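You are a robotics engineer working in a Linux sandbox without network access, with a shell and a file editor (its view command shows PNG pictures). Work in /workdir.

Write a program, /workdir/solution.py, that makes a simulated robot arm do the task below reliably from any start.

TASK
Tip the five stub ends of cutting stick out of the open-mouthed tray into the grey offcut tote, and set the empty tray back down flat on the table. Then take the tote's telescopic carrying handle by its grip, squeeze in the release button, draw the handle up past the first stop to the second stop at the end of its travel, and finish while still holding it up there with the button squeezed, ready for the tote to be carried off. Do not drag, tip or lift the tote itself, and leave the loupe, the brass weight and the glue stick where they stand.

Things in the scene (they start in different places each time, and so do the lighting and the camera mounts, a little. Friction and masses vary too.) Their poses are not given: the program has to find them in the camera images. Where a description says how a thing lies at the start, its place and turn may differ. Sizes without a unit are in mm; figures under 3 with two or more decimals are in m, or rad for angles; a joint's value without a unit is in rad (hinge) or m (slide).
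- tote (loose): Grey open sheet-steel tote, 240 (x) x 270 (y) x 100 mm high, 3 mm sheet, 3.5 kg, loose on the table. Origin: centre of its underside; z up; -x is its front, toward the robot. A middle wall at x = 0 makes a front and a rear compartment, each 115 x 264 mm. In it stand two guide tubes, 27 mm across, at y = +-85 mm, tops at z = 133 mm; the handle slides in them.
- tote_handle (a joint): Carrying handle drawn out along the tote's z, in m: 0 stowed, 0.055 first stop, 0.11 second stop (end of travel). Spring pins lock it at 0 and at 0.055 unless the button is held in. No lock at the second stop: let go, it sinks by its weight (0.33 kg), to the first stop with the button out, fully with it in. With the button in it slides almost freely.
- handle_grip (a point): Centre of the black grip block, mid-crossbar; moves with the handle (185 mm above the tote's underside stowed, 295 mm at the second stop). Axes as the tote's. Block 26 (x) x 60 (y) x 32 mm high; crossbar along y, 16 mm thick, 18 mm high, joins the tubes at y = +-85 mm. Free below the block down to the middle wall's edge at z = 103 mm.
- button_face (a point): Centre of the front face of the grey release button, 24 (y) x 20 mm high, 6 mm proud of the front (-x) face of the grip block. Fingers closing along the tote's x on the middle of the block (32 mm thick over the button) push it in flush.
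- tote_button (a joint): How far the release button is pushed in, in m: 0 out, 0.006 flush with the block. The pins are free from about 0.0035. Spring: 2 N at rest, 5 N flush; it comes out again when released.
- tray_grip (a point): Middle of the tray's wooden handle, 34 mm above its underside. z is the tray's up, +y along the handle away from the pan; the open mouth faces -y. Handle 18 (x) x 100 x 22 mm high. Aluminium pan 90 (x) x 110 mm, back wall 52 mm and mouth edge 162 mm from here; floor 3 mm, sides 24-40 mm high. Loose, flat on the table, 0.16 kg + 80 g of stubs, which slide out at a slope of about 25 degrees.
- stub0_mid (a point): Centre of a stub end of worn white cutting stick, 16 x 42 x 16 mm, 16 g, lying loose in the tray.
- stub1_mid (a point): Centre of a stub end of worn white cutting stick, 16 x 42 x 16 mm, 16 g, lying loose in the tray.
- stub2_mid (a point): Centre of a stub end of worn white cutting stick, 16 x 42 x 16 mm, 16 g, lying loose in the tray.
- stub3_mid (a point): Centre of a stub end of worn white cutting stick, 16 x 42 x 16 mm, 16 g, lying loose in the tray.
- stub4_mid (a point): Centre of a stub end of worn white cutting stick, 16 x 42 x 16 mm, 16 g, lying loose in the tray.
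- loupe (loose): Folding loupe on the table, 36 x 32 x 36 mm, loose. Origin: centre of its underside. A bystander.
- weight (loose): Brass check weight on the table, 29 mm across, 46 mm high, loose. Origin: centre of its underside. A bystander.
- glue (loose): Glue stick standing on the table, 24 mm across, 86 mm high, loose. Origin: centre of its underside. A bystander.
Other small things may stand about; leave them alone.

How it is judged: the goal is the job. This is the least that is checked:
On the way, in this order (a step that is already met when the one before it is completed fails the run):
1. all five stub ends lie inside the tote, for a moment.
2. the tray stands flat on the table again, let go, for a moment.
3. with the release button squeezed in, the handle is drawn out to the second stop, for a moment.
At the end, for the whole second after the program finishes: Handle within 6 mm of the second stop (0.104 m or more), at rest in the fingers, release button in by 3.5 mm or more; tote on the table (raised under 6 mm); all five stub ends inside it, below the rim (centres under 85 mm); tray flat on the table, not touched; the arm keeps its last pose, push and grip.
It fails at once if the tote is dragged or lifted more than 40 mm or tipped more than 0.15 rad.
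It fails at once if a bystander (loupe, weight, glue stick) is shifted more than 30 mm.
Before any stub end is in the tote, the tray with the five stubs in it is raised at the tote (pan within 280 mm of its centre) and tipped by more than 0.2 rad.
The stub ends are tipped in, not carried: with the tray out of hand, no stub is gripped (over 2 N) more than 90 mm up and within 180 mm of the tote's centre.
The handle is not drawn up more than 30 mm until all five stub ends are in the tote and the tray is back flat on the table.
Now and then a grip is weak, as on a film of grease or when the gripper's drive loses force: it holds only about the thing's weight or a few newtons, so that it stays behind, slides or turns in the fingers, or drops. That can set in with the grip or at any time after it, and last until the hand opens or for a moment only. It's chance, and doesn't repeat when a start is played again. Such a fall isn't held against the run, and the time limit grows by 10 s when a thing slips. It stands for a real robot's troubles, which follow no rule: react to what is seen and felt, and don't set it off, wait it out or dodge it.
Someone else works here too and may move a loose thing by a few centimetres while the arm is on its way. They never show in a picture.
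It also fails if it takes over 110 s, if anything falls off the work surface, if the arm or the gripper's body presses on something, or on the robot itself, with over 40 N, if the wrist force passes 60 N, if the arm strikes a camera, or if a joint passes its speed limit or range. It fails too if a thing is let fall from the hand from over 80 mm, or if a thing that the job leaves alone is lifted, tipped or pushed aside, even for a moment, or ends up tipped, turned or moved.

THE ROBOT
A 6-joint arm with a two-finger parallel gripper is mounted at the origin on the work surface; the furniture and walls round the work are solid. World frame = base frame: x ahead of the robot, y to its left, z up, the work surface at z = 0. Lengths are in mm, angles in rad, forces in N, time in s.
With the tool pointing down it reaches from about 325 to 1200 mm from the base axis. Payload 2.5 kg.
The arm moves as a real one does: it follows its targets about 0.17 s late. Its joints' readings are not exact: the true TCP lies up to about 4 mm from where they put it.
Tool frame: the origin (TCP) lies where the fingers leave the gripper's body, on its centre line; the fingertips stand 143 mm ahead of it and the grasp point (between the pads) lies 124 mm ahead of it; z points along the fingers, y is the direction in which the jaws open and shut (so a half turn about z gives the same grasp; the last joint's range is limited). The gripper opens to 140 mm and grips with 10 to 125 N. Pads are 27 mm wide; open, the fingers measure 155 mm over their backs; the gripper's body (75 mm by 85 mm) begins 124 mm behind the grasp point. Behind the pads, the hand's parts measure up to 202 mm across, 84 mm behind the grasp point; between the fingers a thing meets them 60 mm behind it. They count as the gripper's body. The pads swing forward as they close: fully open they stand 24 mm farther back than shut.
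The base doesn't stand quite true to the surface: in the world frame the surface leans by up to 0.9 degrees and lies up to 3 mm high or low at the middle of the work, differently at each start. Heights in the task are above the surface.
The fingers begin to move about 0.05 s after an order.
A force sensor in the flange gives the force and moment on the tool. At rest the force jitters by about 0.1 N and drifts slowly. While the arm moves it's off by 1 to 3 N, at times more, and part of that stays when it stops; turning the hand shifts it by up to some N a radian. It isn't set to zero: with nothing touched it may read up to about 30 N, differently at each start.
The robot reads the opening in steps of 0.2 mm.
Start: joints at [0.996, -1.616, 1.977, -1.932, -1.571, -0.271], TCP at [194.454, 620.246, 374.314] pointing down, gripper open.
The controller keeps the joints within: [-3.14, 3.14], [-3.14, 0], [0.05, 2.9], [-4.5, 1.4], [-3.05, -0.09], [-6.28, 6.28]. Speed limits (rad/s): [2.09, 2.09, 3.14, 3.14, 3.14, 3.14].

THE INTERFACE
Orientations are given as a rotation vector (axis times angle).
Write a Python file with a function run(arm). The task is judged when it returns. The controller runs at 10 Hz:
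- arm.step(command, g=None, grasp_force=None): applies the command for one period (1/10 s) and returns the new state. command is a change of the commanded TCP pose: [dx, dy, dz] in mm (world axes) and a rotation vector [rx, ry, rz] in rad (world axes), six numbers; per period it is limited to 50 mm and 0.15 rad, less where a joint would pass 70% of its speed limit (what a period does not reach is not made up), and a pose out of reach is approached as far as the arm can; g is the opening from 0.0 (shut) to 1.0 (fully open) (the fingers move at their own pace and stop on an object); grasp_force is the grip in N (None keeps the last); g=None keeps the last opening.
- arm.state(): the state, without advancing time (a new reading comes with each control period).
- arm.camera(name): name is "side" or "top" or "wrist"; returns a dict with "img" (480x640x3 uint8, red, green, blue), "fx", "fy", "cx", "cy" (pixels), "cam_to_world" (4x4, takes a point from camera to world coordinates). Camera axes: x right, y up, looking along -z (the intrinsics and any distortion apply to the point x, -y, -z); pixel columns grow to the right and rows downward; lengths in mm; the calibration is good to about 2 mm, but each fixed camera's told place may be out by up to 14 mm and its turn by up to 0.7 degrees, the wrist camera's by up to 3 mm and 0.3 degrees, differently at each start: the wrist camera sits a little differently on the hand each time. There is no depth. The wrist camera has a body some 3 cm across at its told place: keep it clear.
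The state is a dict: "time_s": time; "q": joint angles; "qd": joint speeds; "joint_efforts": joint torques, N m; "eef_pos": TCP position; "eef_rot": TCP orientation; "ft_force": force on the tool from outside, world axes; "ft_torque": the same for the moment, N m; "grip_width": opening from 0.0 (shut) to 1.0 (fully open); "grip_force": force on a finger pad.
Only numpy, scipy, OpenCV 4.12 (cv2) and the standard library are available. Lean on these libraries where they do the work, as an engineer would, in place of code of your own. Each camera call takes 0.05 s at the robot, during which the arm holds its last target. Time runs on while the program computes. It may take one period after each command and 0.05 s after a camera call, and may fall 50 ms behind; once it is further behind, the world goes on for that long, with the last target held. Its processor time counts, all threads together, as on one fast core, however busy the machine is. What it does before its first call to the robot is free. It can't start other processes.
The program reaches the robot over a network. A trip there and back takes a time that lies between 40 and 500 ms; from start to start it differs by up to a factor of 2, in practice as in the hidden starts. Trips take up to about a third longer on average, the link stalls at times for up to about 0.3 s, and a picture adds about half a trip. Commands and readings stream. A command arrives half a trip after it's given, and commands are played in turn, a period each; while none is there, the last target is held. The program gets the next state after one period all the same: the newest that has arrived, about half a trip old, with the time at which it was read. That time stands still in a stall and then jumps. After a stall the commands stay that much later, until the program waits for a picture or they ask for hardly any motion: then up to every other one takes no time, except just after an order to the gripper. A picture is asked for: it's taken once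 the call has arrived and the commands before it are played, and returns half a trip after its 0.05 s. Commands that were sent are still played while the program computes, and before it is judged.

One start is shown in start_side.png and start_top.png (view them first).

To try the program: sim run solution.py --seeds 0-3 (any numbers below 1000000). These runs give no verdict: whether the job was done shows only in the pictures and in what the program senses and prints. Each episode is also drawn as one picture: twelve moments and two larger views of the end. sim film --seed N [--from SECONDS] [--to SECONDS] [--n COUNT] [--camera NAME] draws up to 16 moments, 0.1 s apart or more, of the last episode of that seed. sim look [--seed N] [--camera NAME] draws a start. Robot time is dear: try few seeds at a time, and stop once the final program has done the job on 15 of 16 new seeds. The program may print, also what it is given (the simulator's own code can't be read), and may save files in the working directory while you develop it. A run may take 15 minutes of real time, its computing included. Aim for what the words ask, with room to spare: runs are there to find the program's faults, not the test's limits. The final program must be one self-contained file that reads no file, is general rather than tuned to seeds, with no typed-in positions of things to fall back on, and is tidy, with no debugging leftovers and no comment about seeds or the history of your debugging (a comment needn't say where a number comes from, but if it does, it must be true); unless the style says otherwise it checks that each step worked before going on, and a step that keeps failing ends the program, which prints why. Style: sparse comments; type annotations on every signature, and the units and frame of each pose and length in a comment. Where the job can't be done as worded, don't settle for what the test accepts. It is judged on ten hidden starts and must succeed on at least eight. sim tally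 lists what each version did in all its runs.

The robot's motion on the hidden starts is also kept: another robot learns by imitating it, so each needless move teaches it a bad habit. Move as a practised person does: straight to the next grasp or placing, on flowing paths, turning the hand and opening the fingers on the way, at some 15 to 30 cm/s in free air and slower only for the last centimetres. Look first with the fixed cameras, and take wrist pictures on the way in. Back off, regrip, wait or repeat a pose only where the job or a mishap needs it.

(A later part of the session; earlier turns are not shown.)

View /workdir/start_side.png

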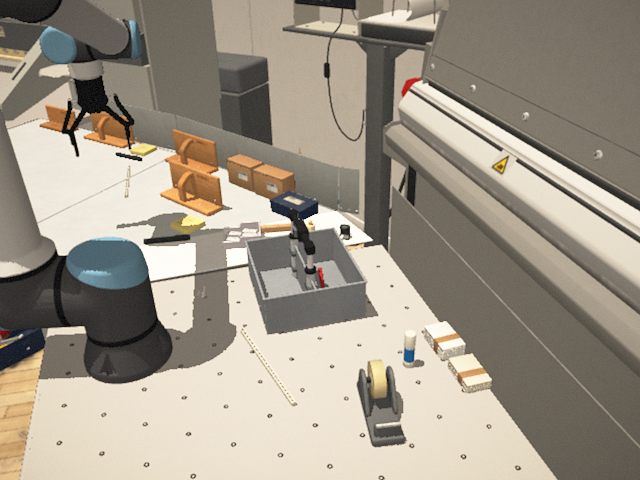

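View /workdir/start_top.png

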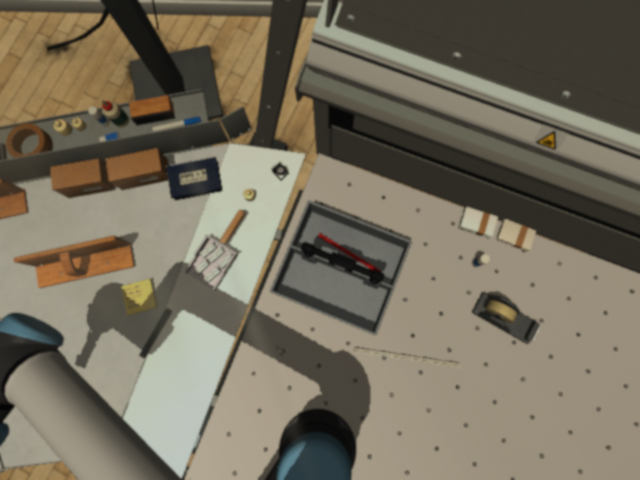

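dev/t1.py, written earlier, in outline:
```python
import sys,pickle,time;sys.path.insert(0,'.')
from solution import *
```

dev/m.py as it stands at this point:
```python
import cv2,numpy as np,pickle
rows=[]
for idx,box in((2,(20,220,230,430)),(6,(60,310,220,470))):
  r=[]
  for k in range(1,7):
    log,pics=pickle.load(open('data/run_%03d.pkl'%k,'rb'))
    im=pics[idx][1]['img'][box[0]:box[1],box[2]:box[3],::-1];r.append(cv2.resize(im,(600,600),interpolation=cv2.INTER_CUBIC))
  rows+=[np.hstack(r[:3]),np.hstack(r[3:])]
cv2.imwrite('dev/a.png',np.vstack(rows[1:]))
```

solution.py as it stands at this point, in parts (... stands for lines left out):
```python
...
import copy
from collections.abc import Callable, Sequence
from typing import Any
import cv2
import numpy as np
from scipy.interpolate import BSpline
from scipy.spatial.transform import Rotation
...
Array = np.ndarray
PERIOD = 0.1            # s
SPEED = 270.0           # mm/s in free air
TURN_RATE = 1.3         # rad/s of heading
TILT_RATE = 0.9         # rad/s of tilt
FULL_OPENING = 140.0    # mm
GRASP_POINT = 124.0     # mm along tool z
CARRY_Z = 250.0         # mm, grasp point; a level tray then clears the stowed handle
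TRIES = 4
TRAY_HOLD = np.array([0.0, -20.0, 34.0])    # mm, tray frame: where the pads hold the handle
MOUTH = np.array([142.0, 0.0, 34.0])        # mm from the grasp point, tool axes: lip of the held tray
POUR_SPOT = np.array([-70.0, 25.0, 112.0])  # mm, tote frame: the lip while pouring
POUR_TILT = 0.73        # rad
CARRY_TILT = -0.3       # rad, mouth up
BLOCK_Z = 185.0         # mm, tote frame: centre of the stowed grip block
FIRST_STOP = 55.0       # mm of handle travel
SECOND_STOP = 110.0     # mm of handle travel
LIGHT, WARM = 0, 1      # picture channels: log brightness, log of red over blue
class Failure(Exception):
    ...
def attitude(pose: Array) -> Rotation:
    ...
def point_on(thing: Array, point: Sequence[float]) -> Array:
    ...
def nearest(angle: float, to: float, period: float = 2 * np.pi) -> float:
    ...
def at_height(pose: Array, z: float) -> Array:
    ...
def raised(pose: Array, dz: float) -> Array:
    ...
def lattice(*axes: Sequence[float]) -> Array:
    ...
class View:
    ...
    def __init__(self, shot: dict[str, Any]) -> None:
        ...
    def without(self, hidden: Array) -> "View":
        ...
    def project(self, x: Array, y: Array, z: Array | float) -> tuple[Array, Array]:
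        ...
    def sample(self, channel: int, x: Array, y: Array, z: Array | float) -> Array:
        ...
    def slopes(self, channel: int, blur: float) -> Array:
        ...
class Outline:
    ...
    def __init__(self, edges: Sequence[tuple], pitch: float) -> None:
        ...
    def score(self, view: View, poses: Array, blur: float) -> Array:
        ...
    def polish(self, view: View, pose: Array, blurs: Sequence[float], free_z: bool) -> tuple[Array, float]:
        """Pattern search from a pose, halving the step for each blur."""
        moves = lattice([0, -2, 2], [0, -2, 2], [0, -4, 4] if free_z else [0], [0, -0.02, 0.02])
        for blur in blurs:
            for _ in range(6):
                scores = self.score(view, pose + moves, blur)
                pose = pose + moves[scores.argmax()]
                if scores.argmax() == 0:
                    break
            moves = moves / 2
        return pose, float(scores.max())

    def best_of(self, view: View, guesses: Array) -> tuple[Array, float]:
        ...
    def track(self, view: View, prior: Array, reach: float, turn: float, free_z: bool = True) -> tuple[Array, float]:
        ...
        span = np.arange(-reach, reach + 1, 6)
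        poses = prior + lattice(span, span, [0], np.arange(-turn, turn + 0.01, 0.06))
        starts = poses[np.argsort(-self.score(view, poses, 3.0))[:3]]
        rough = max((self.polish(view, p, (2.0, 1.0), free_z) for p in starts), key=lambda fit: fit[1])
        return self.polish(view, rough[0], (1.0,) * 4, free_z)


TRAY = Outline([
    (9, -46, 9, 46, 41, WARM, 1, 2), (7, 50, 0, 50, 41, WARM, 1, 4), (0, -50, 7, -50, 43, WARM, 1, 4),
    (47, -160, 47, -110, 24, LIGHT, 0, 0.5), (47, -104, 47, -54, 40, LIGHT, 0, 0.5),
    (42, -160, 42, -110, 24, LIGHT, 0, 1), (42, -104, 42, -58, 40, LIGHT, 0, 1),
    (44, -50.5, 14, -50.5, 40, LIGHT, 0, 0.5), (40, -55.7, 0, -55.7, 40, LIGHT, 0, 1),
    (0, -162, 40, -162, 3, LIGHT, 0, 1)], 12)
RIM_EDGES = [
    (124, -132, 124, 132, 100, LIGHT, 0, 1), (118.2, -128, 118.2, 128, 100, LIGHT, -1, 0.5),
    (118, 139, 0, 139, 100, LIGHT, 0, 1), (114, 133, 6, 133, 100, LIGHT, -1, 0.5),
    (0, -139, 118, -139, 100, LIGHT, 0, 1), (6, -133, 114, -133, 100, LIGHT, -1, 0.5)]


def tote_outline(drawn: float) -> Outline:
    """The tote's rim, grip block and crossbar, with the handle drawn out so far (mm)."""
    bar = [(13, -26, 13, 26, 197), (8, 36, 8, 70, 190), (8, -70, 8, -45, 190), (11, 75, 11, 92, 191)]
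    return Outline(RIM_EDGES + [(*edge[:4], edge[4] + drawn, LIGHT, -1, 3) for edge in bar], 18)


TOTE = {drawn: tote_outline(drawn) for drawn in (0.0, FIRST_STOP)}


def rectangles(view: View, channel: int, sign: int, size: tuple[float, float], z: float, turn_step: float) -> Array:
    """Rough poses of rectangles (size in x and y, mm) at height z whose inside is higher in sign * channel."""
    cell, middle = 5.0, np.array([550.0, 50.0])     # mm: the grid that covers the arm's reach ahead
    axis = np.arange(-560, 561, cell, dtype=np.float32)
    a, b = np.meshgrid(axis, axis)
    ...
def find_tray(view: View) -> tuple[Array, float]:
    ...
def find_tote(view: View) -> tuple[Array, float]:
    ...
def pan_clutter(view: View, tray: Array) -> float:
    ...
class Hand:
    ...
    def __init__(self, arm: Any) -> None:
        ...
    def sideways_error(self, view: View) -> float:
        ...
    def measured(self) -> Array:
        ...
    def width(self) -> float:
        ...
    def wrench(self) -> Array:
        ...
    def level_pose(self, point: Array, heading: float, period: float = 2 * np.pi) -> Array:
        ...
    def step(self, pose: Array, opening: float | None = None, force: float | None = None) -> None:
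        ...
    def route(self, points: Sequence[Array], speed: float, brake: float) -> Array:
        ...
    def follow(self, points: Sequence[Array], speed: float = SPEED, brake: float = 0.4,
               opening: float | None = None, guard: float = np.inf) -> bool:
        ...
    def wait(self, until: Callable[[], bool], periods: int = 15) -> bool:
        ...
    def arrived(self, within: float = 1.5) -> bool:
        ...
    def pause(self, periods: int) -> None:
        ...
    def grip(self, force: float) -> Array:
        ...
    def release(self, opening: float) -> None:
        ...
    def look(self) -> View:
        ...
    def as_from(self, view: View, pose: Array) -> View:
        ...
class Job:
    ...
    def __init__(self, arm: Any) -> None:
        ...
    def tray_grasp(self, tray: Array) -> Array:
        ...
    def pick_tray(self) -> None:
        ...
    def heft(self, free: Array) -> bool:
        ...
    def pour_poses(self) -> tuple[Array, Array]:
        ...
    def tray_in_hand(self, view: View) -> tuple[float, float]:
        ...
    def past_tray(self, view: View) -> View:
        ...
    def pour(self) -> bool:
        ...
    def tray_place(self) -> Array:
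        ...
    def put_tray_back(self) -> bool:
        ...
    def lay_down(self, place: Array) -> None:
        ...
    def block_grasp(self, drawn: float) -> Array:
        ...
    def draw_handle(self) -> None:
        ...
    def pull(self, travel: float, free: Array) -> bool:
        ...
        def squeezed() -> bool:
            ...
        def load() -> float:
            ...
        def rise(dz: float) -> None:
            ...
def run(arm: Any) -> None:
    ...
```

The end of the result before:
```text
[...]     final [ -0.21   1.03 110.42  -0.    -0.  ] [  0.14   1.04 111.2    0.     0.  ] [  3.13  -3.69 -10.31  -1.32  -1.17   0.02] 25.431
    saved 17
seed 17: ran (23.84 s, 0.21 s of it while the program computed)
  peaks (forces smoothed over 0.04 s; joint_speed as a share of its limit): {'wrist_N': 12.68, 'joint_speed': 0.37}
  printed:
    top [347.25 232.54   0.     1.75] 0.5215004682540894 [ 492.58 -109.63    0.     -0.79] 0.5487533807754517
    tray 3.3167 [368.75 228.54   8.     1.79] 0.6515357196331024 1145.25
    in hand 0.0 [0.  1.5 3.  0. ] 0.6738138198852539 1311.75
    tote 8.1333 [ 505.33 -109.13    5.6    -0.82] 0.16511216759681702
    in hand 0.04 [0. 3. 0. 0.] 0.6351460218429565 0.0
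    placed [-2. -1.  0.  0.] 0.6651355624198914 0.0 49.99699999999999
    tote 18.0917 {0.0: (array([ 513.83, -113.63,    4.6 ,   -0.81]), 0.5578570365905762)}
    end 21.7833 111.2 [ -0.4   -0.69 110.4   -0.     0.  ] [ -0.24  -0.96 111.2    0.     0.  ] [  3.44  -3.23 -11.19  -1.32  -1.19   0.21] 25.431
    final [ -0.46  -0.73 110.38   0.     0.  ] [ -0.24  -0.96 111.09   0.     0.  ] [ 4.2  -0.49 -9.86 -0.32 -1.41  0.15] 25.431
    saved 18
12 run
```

```bash
cd /workdir; cat > dev/m.py <<'E'
import sys;sys.path[:0]=['.','dev']
from t1 import *
o=[]
for k,i,ol,ps in[(11,2,TRAY,[[416.32,201.7,-14.5,3.34]]),(16,3,TOTE[0],[[510.8,-63.15,1.05,-.94],[516.3,-72.9,.55,-.93]]),(18,3,TOTE[0],[[505.33,-109.13,5.6,-.82],[513.83,-113.63,4.6,-.81]]),(16,6,TOTE[0],[[516.3,-72.9,.55,-.93]])]:
    log,pics=pickle.load(open('data/run_%03d.pkl'%k,'rb'));v=View(pics[i][1])
    for p in ps:
        im=cv2.resize(v.img[...,::-1] if 0 else pics[i][1]['img'][...,::-1],None,fx=1.5,fy=1.5);draw(v,ol,np.array(p),im,1.5);o.append(im[:560])
cv2.imwrite('dev/a.png',np.vstack([np.hstack([o[0],o[5]]),np.hstack(o[1:3]),np.hstack(o[3:5])]))
for k in (13,16,18):
    log,pics=pickle.load(open('data/run_%03d.pkl'%k,'rb'))
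    F=np.array([s['ft_force'] for *_,s in log]);t=[s['time_s'] for *_,s in log]
    d=np.linalg.norm(np.diff(F,axis=0),axis=1)
    print(k,[(round(t[i+1],1),(F[i+1]-F[i]).round(0).tolist()) for i in np.flatnonzero(d>5)])
    print([(p[2]['time_s'],np.round(p[2]['qd'],2)) for p in pics[2:]])
E
python3 dev/m.py
```

View /workdir/dev/a.png

```text
13 [(5.3, [-3.0, 0.0, 11.0]), (5.7, [4.0, 0.0, -13.0]), (22.1, [-2.0, 3.0, 4.0]), (22.2, [4.0, -2.0, -3.0]), (22.6, [3.0, -2.0, -5.0]), (24.2, [5.0, -4.0, -6.0])]
[(3.4833, array([-0.01,  0.04,  0.05, -0.09,  0.  , -0.02])), (9.375, array([-0.  ,  0.04, -0.02,  0.04, -0.05,  0.25])), (15.375, array([ 0.01,  0.01,  0.01, -0.01, -0.  , -0.03])), (17.5833, array([-0., -0.,  0., -0.,  0., -0.])), (20.5333, array([-0.07,  0.04, -0.02, -0.02,  0.  ,  0.02]))]
16 [(5.4, [-2.0, -2.0, 11.0]), (5.8, [3.0, 2.0, -10.0]), (20.9, [4.0, -3.0, -0.0]), (21.1, [-8.0, 7.0, 7.0]), (21.4, [5.0, -2.0, -10.0]), (22.9, [5.0, -0.0, -6.0])]
[(3.6333, array([-0.01,  0.04,  0.04, -0.07,  0.  , -0.04])), (9.1333, array([ 0.  , -0.02,  0.02, -0.04, -0.02, -0.14])), (14.4583, array([ 0.01,  0.01,  0.02, -0.04, -0.  ,  0.1 ])), (16.6083, array([ 0.,  0.,  0.,  0., -0.,  0.])), (19.225, array([-0.07,  0.02, -0.01, -0.01, -0.  , -0.23]))]
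18 [(5.1, [-3.0, -1.0, 8.0]), (5.3, [3.0, 2.0, -5.0]), (5.5, [-0.0, -1.0, -7.0]), (20.2, [4.0, -2.0, -7.0]), (21.7, [5.0, -1.0, -7.0])]
[(3.3167, array([-0.02,  0.05,  0.06, -0.11, -0.  ,  0.  ])), (8.1333, array([-0.01,  0.04, -0.02,  0.03, -0.05,  0.2 ])), (13.1333, array([ 0.03,  0.02,  0.03, -0.04, -0.  , -0.08])), (15.2917, array([-0., -0., -0.,  0.,  0., -0.])), (18.0917, array([-0.05,  0.03, -0.02, -0.01,  0.  , -0.09]))]
```

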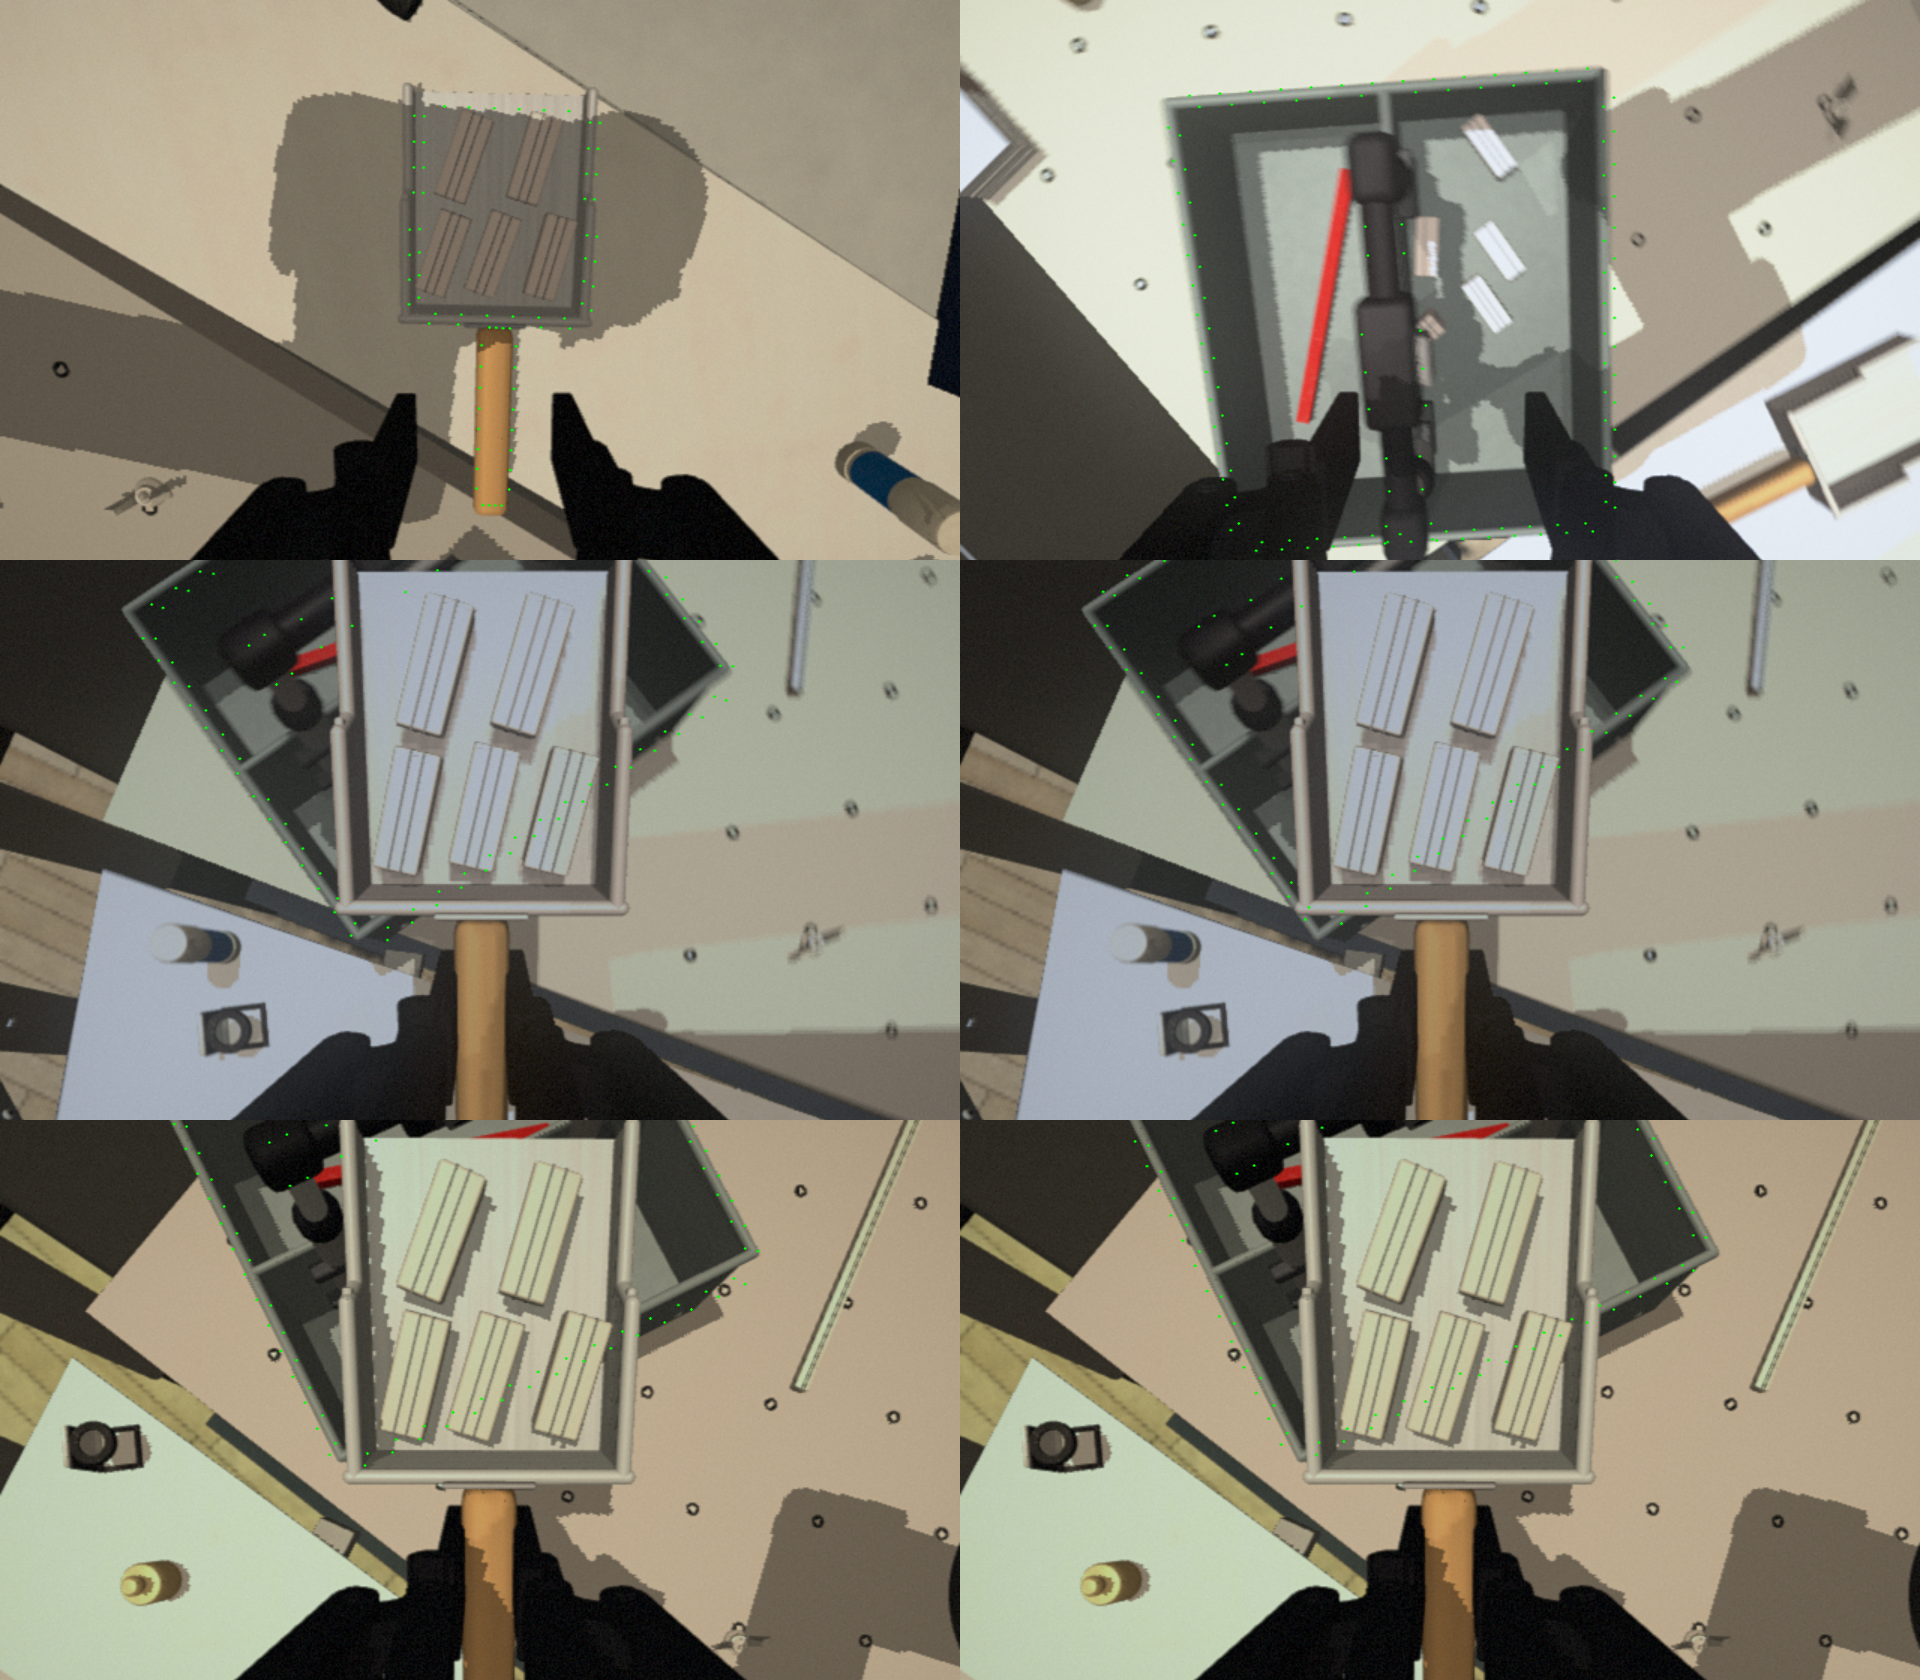

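```bash
cd /workdir; cp solution.py dev/v1.py; python3 - <<'E'
s=open('solution.py').read()
def rep(a,b):
    global s
    assert s.count(a)==1,a
    s=s.replace(a,b)
def between(a,b,new):
    global s
    i=s.index(a);j=s.index(b,i);s=s[:i]+new+s[j:]
between("TRAY = Outline(","def tote_outline",'''TRAY = Outline([
    (9, -46, 9, 46, 41, WARM, 1, 2), (7, 50, 0, 50, 41, WARM, 1, 6), (0, -50, 7, -50, 43, WARM, 1, 6),
    (47, -160, 47, -110, 24, LIGHT, 0, 0.5), (47, -104, 47, -54, 40, LIGHT, 0, 0.5),
    (42, -160, 42, -110, 24, LIGHT, -1, 1), (42, -104, 42, -58, 40, LIGHT, -1, 1),
    (44, -50.5, 14, -50.5, 40, LIGHT, 0, 0.5), (40, -55.7, 0, -55.7, 40, LIGHT, -1, 1),
    (0, -162, 40, -162, 3, LIGHT, 0, 0.5)], 12)


def box_edges(x: float, y: float, z: float, sign: int, weight: float) -> list[tuple]:
    """Outline edges of a rectangle with half sizes x and y at height z (mm); sign 1 is brighter inside."""
    return [(*ends, z, LIGHT, sign, weight) for ends in ((0, -y, x - 4, -y), (x, 4 - y, x, y - 4), (x - 4, y, 0, y))]


''')
between("def tote_outline","TOTE = ",'''def tote_outline(drawn: float) -> Outline:
    """The tote's rim, foot, middle wall and handle, with the handle drawn out so far (mm)."""
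    body = box_edges(124, 139, 100, 0, 1) + box_edges(118.2, 133, 100, -1, 0.8) + box_edges(120, 135, 0, 0, 0.3)
    wall = [(3, 105, 3, 130, 100, LIGHT, 1, 1.5), (3, -130, 3, -105, 100, LIGHT, 1, 1.5)]
    bar = [(13, -26, 13, 26, 197), (8, 36, 8, 70, 190), (8, -70, 8, -45, 190), (11, 75, 11, 92, 191)]
    return Outline(body + wall + [(*edge[:4], edge[4] + drawn, LIGHT, -1, 3) for edge in bar], 20)


''')
rep('''scores = self.score(view, pose + moves, blur)
''','''scores = self.score(view, pose + moves, blur) - free_z * 3e-4 * (pose[2] + moves[:, 2]) ** 2
''')
rep('"""Pattern search from a pose, halving the step for each blur."""','"""Pattern search from a pose, halving the step for each blur; a free height is drawn toward the table."""')
rep("[:3]]\n        rough","[:5]]\n        rough")
open('solution.py','w').write(s)
E
cat > dev/t3.py <<'E'
import sys,pickle,time,glob;sys.path[:0]=['.','dev']
from solution import *
import solution
np.set_printoptions(precision=2,suppress=True,linewidth=200)
solution.print=lambda *a:None
class Fake:
    def __init__(s,pics): s.p=pics;s.i=0
    def state(s): return s.p[max(s.i-1,0)][2]
    def camera(s,n): s.i+=1;return s.p[s.i-1][1]
if __name__=='__main__':
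 for k in range(1,int(sys.argv[1])):
    log,pics=pickle.load(open('data/run_%03d.pkl'%k,'rb'))
    if len(pics)!=7: continue
    j=Job(Fake(pics));t0=time.process_time()
    tr,s1=TRAY.track(j.hand.look(),j.tray,66,.3);t1=time.process_time()
    v=j.hand.look();j.hand.state=dict(j.hand.state,grip_width=.11);ih=j.tray_in_hand(v)
    to,s2=TOTE[0].track(j.past_tray(v),at_height(j.tote,tr[2]),66,.24,False);t2=time.process_time()
    v=j.hand.look();j.hand.state=dict(j.hand.state,grip_width=.11);ih2=j.tray_in_hand(v)
    pl,s3=TRAY.track(j.hand.look(),tr,12,.06);t3=time.process_time()
    tt,s4=TOTE[0].track(j.hand.look(),to,60,.24);t4=time.process_time()
    print(k,'tray z %.1f placed %.1f tote %.1f'%(tr[2],pl[2],tt[2]),'sight err',(to-tt)[[0,1,3]],'top err',(j.tote-tt)[[0,1,3]],np.array([s1,s2,s3,s4]),np.array([*ih,*ih2]),np.array([t1-t0,t2-t1,t4-t3]))
E
python3 dev/t3.py 19; python3 dev/t1.py | awk '{print}' | cut -c1-100 | head -60
```

```text
1 tray z 0.0 placed -2.0 tote 5.0 sight err [0.25 0.5  0.01] top err [-4.75 -9.75  0.01] [0.6  0.17 0.55 0.44] [   0.   1196.5     0.08   60.75] [0.06 0.16 0.23]
2 tray z 5.0 placed 5.5 tote 4.0 sight err [-1.25  2.5   0.  ] top err [-1.25 -2.5  -0.  ] [0.67 0.18 0.65 0.49] [   0.   1446.25    0.     12.  ] [0.05 0.15 0.22]
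3 tray z 3.5 placed 2.5 tote 2.0 sight err [-1.5  -0.25 -0.  ] top err [-13.25  13.75   0.  ] [0.66 0.17 0.66 0.55] [   0.   1062.75    0.     44.25] [0.05 0.14 0.29]
4 tray z 1.0 placed 2.0 tote -1.5 sight err [-1.25  4.25 -0.01] top err [9.5 4.5 0. ] [0.71 0.14 0.67 0.55] [   0.   1439.5     0.     10.75] [0.05 0.15 0.25]
5 tray z 1.5 placed 2.5 tote -1.0 sight err [1.5 0.  0. ] top err [-6.25  0.25  0.  ] [0.7  0.16 0.66 0.57] [   0.  1115.5    0.    12. ] [0.04 0.11 0.22]
6 tray z 0.5 placed 2.0 tote 3.0 sight err [ 2.25 -1.5  -0.01] top err [-16.     6.25  -0.02] [0.67 0.15 0.64 0.54] [   0.  1136.5    0.   117.5] [0.04 0.11 0.27]
7 tray z 5.5 placed 3.5 tote 1.0 sight err [-1.    1.5  -0.02] top err [-1.5  -0.25 -0.01] [0.67 0.16 0.62 0.54] [   0.   1227.25    0.     54.5 ] [0.04 0.15 0.19]
8 tray z 6.5 placed 8.0 tote 5.0 sight err [0.  1.5 0. ] top err [-2.5  -5.75  0.01] [0.7  0.19 0.68 0.55] [   0.   1073.75    0.     23.5 ] [0.05 0.11 0.24]
9 tray z -0.5 placed 0.5 tote 2.5 sight err [ 3.5  -0.5  -0.01] top err [11.75  7.75 -0.01] [0.67 0.15 0.66 0.52] [  0.   995.5    0.    35.75] [0.04 0.12 0.22]
0 [641.4  141.42   0.     3.87] 0.43 [462.64 -95.83   0.    -1.13] 0.67 0.09 grip-tote 123 min 82
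1 [545.43 309.1    0.    -0.65] 0.47 [531.17 -34.04   0.    -0.5 ] 0.54 0.08 grip-tote 152 min 6
2 [441.55 258.42   0.     1.79] 0.43 [ 530.56 -167.21    0.     -0.63] 0.56 0.09 grip-tote 250 min 2
3 [551.3  293.41   0.    -0.68] 0.53 [ 509.83 -102.86    0.     -0.23] 0.60 0.08 grip-tote 238 min 9
4 [388.25 213.51   0.     2.28] 0.37 [515.37 -85.81   0.    -0.53] 0.55 0.08 grip-tote 150 min 117
5 [596.52 232.56   0.     4.54] 0.43 [532.72 -58.62   0.    -0.8 ] 0.46 0.09 grip-tote 113 min 69
6 [537.65 321.26   0.    -0.45] 0.47 [ 509.93 -122.79    0.     -0.82] 0.53 0.08 grip-tote 241 min 9
7 [536.78 400.2    0.     0.06] 0.48 [533.98 -26.75   0.    -0.85] 0.50 0.09 grip-tote 223 min 91
8 [485.46 185.69   0.     3.22] 0.33 [576.03 -62.21   0.    -0.33] 0.49 0.09 grip-tote 98 min 30
9 [528.2  283.72   0.    -1.07] 0.51 [ 489.96 -211.23    0.     -0.57] 0.56 0.09 grip-tote 306 min 1
10 [430.76 227.17   0.     3.38] 0.39 [470.18 -38.17   0.    -0.49] 0.61 0.09 grip-tote 104 min 39
11 [431.54 177.85   0.     2.96] 0.40 [ 449.88 -188.62    0.     -0.94] 0.54 0.09 grip-tote 211 min 
12 [428.38 256.67   0.    -1.28] 0.37 [482.93 -28.12   0.    -0.9 ] 0.51 0.08 grip-tote 141 min 109
13 [649.8  228.62   0.     4.51] 0.45 [561.53 -59.17   0.    -0.82] 0.49 0.08 grip-tote 118 min 68
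14 [300.66 366.16   0.     1.02] 0.50 [519.69 -91.8    0.    -0.11] 0.60 0.09 grip-tote 310 min 181
15 [508.75 219.26   0.     4.21] 0.41 [527.5  -64.68   0.    -0.93] 0.51 0.08 grip-tote 133 min 78
16 [556.73 247.54   0.     4.5 ] 0.47 [523.49 -45.82   0.    -0.29] 0.51 0.09 grip-tote 150 min 101
17 [388.66 237.94   0.     1.85] 0.40 [ 540.   -108.59    0.     -0.78] 0.51 0.08 grip-tote 218 min 
18 [513.23 297.69   0.    -0.5 ] 0.52 [ 506.09 -117.24    0.     -1.36] 0.64 0.09 grip-tote 265 min 
19 [617.8  245.42   0.     4.69] 0.44 [500.51 -39.16   0.    -0.9 ] 0.58 0.09 grip-tote 121 min 64
20 [395.   235.     0.     1.68] 0.56 [ 500.39 -113.17    0.     -0.34] 0.51 0.09 grip-tote 179 min 
21 [446.22 252.71   0.     1.96] 0.42 [ 497.38 -123.15    0.     -0.84] 0.48 0.08 grip-tote 205 min 
22 [543.71 320.05   0.    -1.18] 0.44 [ 435.39 -106.78    0.     -0.53] 0.62 0.08 grip-tote 268 min 
23 [488.23 397.82   0.    -0.89] 0.56 [483.94 -72.55   0.    -0.81] 0.59 0.08 grip-tote 273 min 182
24 [644.11 178.37   0.     3.78] 0.42 [ 466.42 -166.98    0.     -0.63] 0.54 0.08 grip-tote 251 min 
25 [489.06 342.91   0.    -0.38] 0.53 [ 462.84 -174.49    0.     -0.58] 0.43 0.08 grip-tote 318 min 
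26 [539.19 299.56   0.    -0.85] 0.48 [ 444.3  -118.84    0.     -0.41] 0.65 0.08 grip-tote 264 min 
27 [545.82 233.34   0.     2.88] 0.38 [479.8  -84.71   0.    -0.62] 0.49 0.09 grip-tote 177 min 111
28 [406.97 329.17   0.     1.61] 0.39 [539.87 -36.83   0.    -0.9 ] 0.45 0.08 grip-tote 234 min 142
29 [395.79 355.06   0.     0.63] 0.45 [ 509.76 -105.8     0.     -0.57] 0.59 0.09 grip-tote 271 min 
30 [415.6  202.12   0.     3.36] 0.52 [ 509.9  -148.73    0.     -0.53] 0.48 0.09 grip-tote 198 min 
31 [546.74 343.33   0.     0.45] 0.43 [ 550.12 -134.85    0.     -0.74] 0.48 0.08 grip-tote 274 min 
32 [429.47 288.73   0.     1.31] 0.42 [ 512.87 -110.39    0.     -0.86] 0.49 0.08 grip-tote 227 min 
33 [385.74 221.16   0.     2.11] 0.45 [ 461.05 -101.84    0.     -1.04] 0.53 0.09 grip-tote 193 min 
34 [565.62 243.03   0.     4.52] 0.42 [ 516.61 -132.5     0.     -0.84] 0.51 0.09 grip-tote 194 min 
35 [564.77 215.38   0.     3.86] 0.40 [492.76 -50.66   0.    -0.32] 0.64 0.09 grip-tote 146 min 111
36 [504.5  282.72   0.    -0.78] 0.50 [518.44 -96.97   0.    -0.84] 0.49 0.09 grip-tote 187 min 112
37 [490.95 305.98   0.    -0.57] 0.50 [ 482.28 -147.26    0.     -0.49] 0.58 0.09 grip-tote 259 min 
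38 [461.64 143.58   0.     2.42] 0.33 [ 494.21 -106.08    0.     -0.62] 0.61 0.09 grip-tote 79 min 5
39 [541.83 337.3    0.    -1.34] 0.43 [ 528.59 -129.69    0.     -0.95] 0.66 0.09 grip-tote 285 min 
40 [486.55 175.59   0.     2.92] 0.36 [ 461.49 -105.95    0.     -1.15] 0.62 0.10 grip-tote 139 min 
41 [494.87 295.3    0.     3.03] 0.33 [ 430.25 -115.49    0.     -0.43] 0.51 0.09 grip-tote 280 min 
42 [508.3  297.91   0.     4.64] 0.46 [554.34 -84.19   0.    -0.41] 0.51 0.10 grip-tote 207 min 168
43 [535.78 245.36   0.     4.41] 0.40 [471.33 -80.35   0.    -0.25] 0.61 0.10 grip-tote 194 min 148
44 [539.93 366.94   0.    -1.06] 0.59 [ 537.45 -135.15    0.     -0.55] 0.56 0.09 grip-tote 310 min 
45 [358.24 272.67   0.     1.93] 0.47 [ 461.55 -121.26    0.     -0.48] 0.49 0.08 grip-tote 224 min 
46 [458.69 375.19   0.     0.13] 0.48 [526.   -97.61   0.    -0.43] 0.58 0.08 grip-tote 275 min 134
47 [509.95 309.01   0.    -0.45] 0.52 [ 482.33 -114.27    0.     -1.23] 0.68 0.08 grip-tote 252 min 
[637.25 142.75   5.5   -2.36] 0.6696942606449128 0.04703440800000003 1109.75
[637.25 143.     6.    -2.36] 0.6792106370449066 0.03951706599999927 1458.0
[461.5  -94.75   2.5   -1.12] 0.5515291523933411 0.10177899899999954 375.25
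[461.   -95.25   4.5   -1.12] 0.4921976275920868 0.23395278100000017 553.75
[461.   -94.75   4.    -1.13] 0.36038162488937375 0.2513912289999993 927.25
Traceback (most recent call last):
  File "/workdir/dev/t3.py", line 14, in <module>
    j=Job(Fake(pics));t0=time.process_time()
  File "/workdir/solution.py", line 387, in __init__
    raise Failure("the top camera does not show the tray and the tote")
solution.Failure: the top camera does not show the tray and the tote
```

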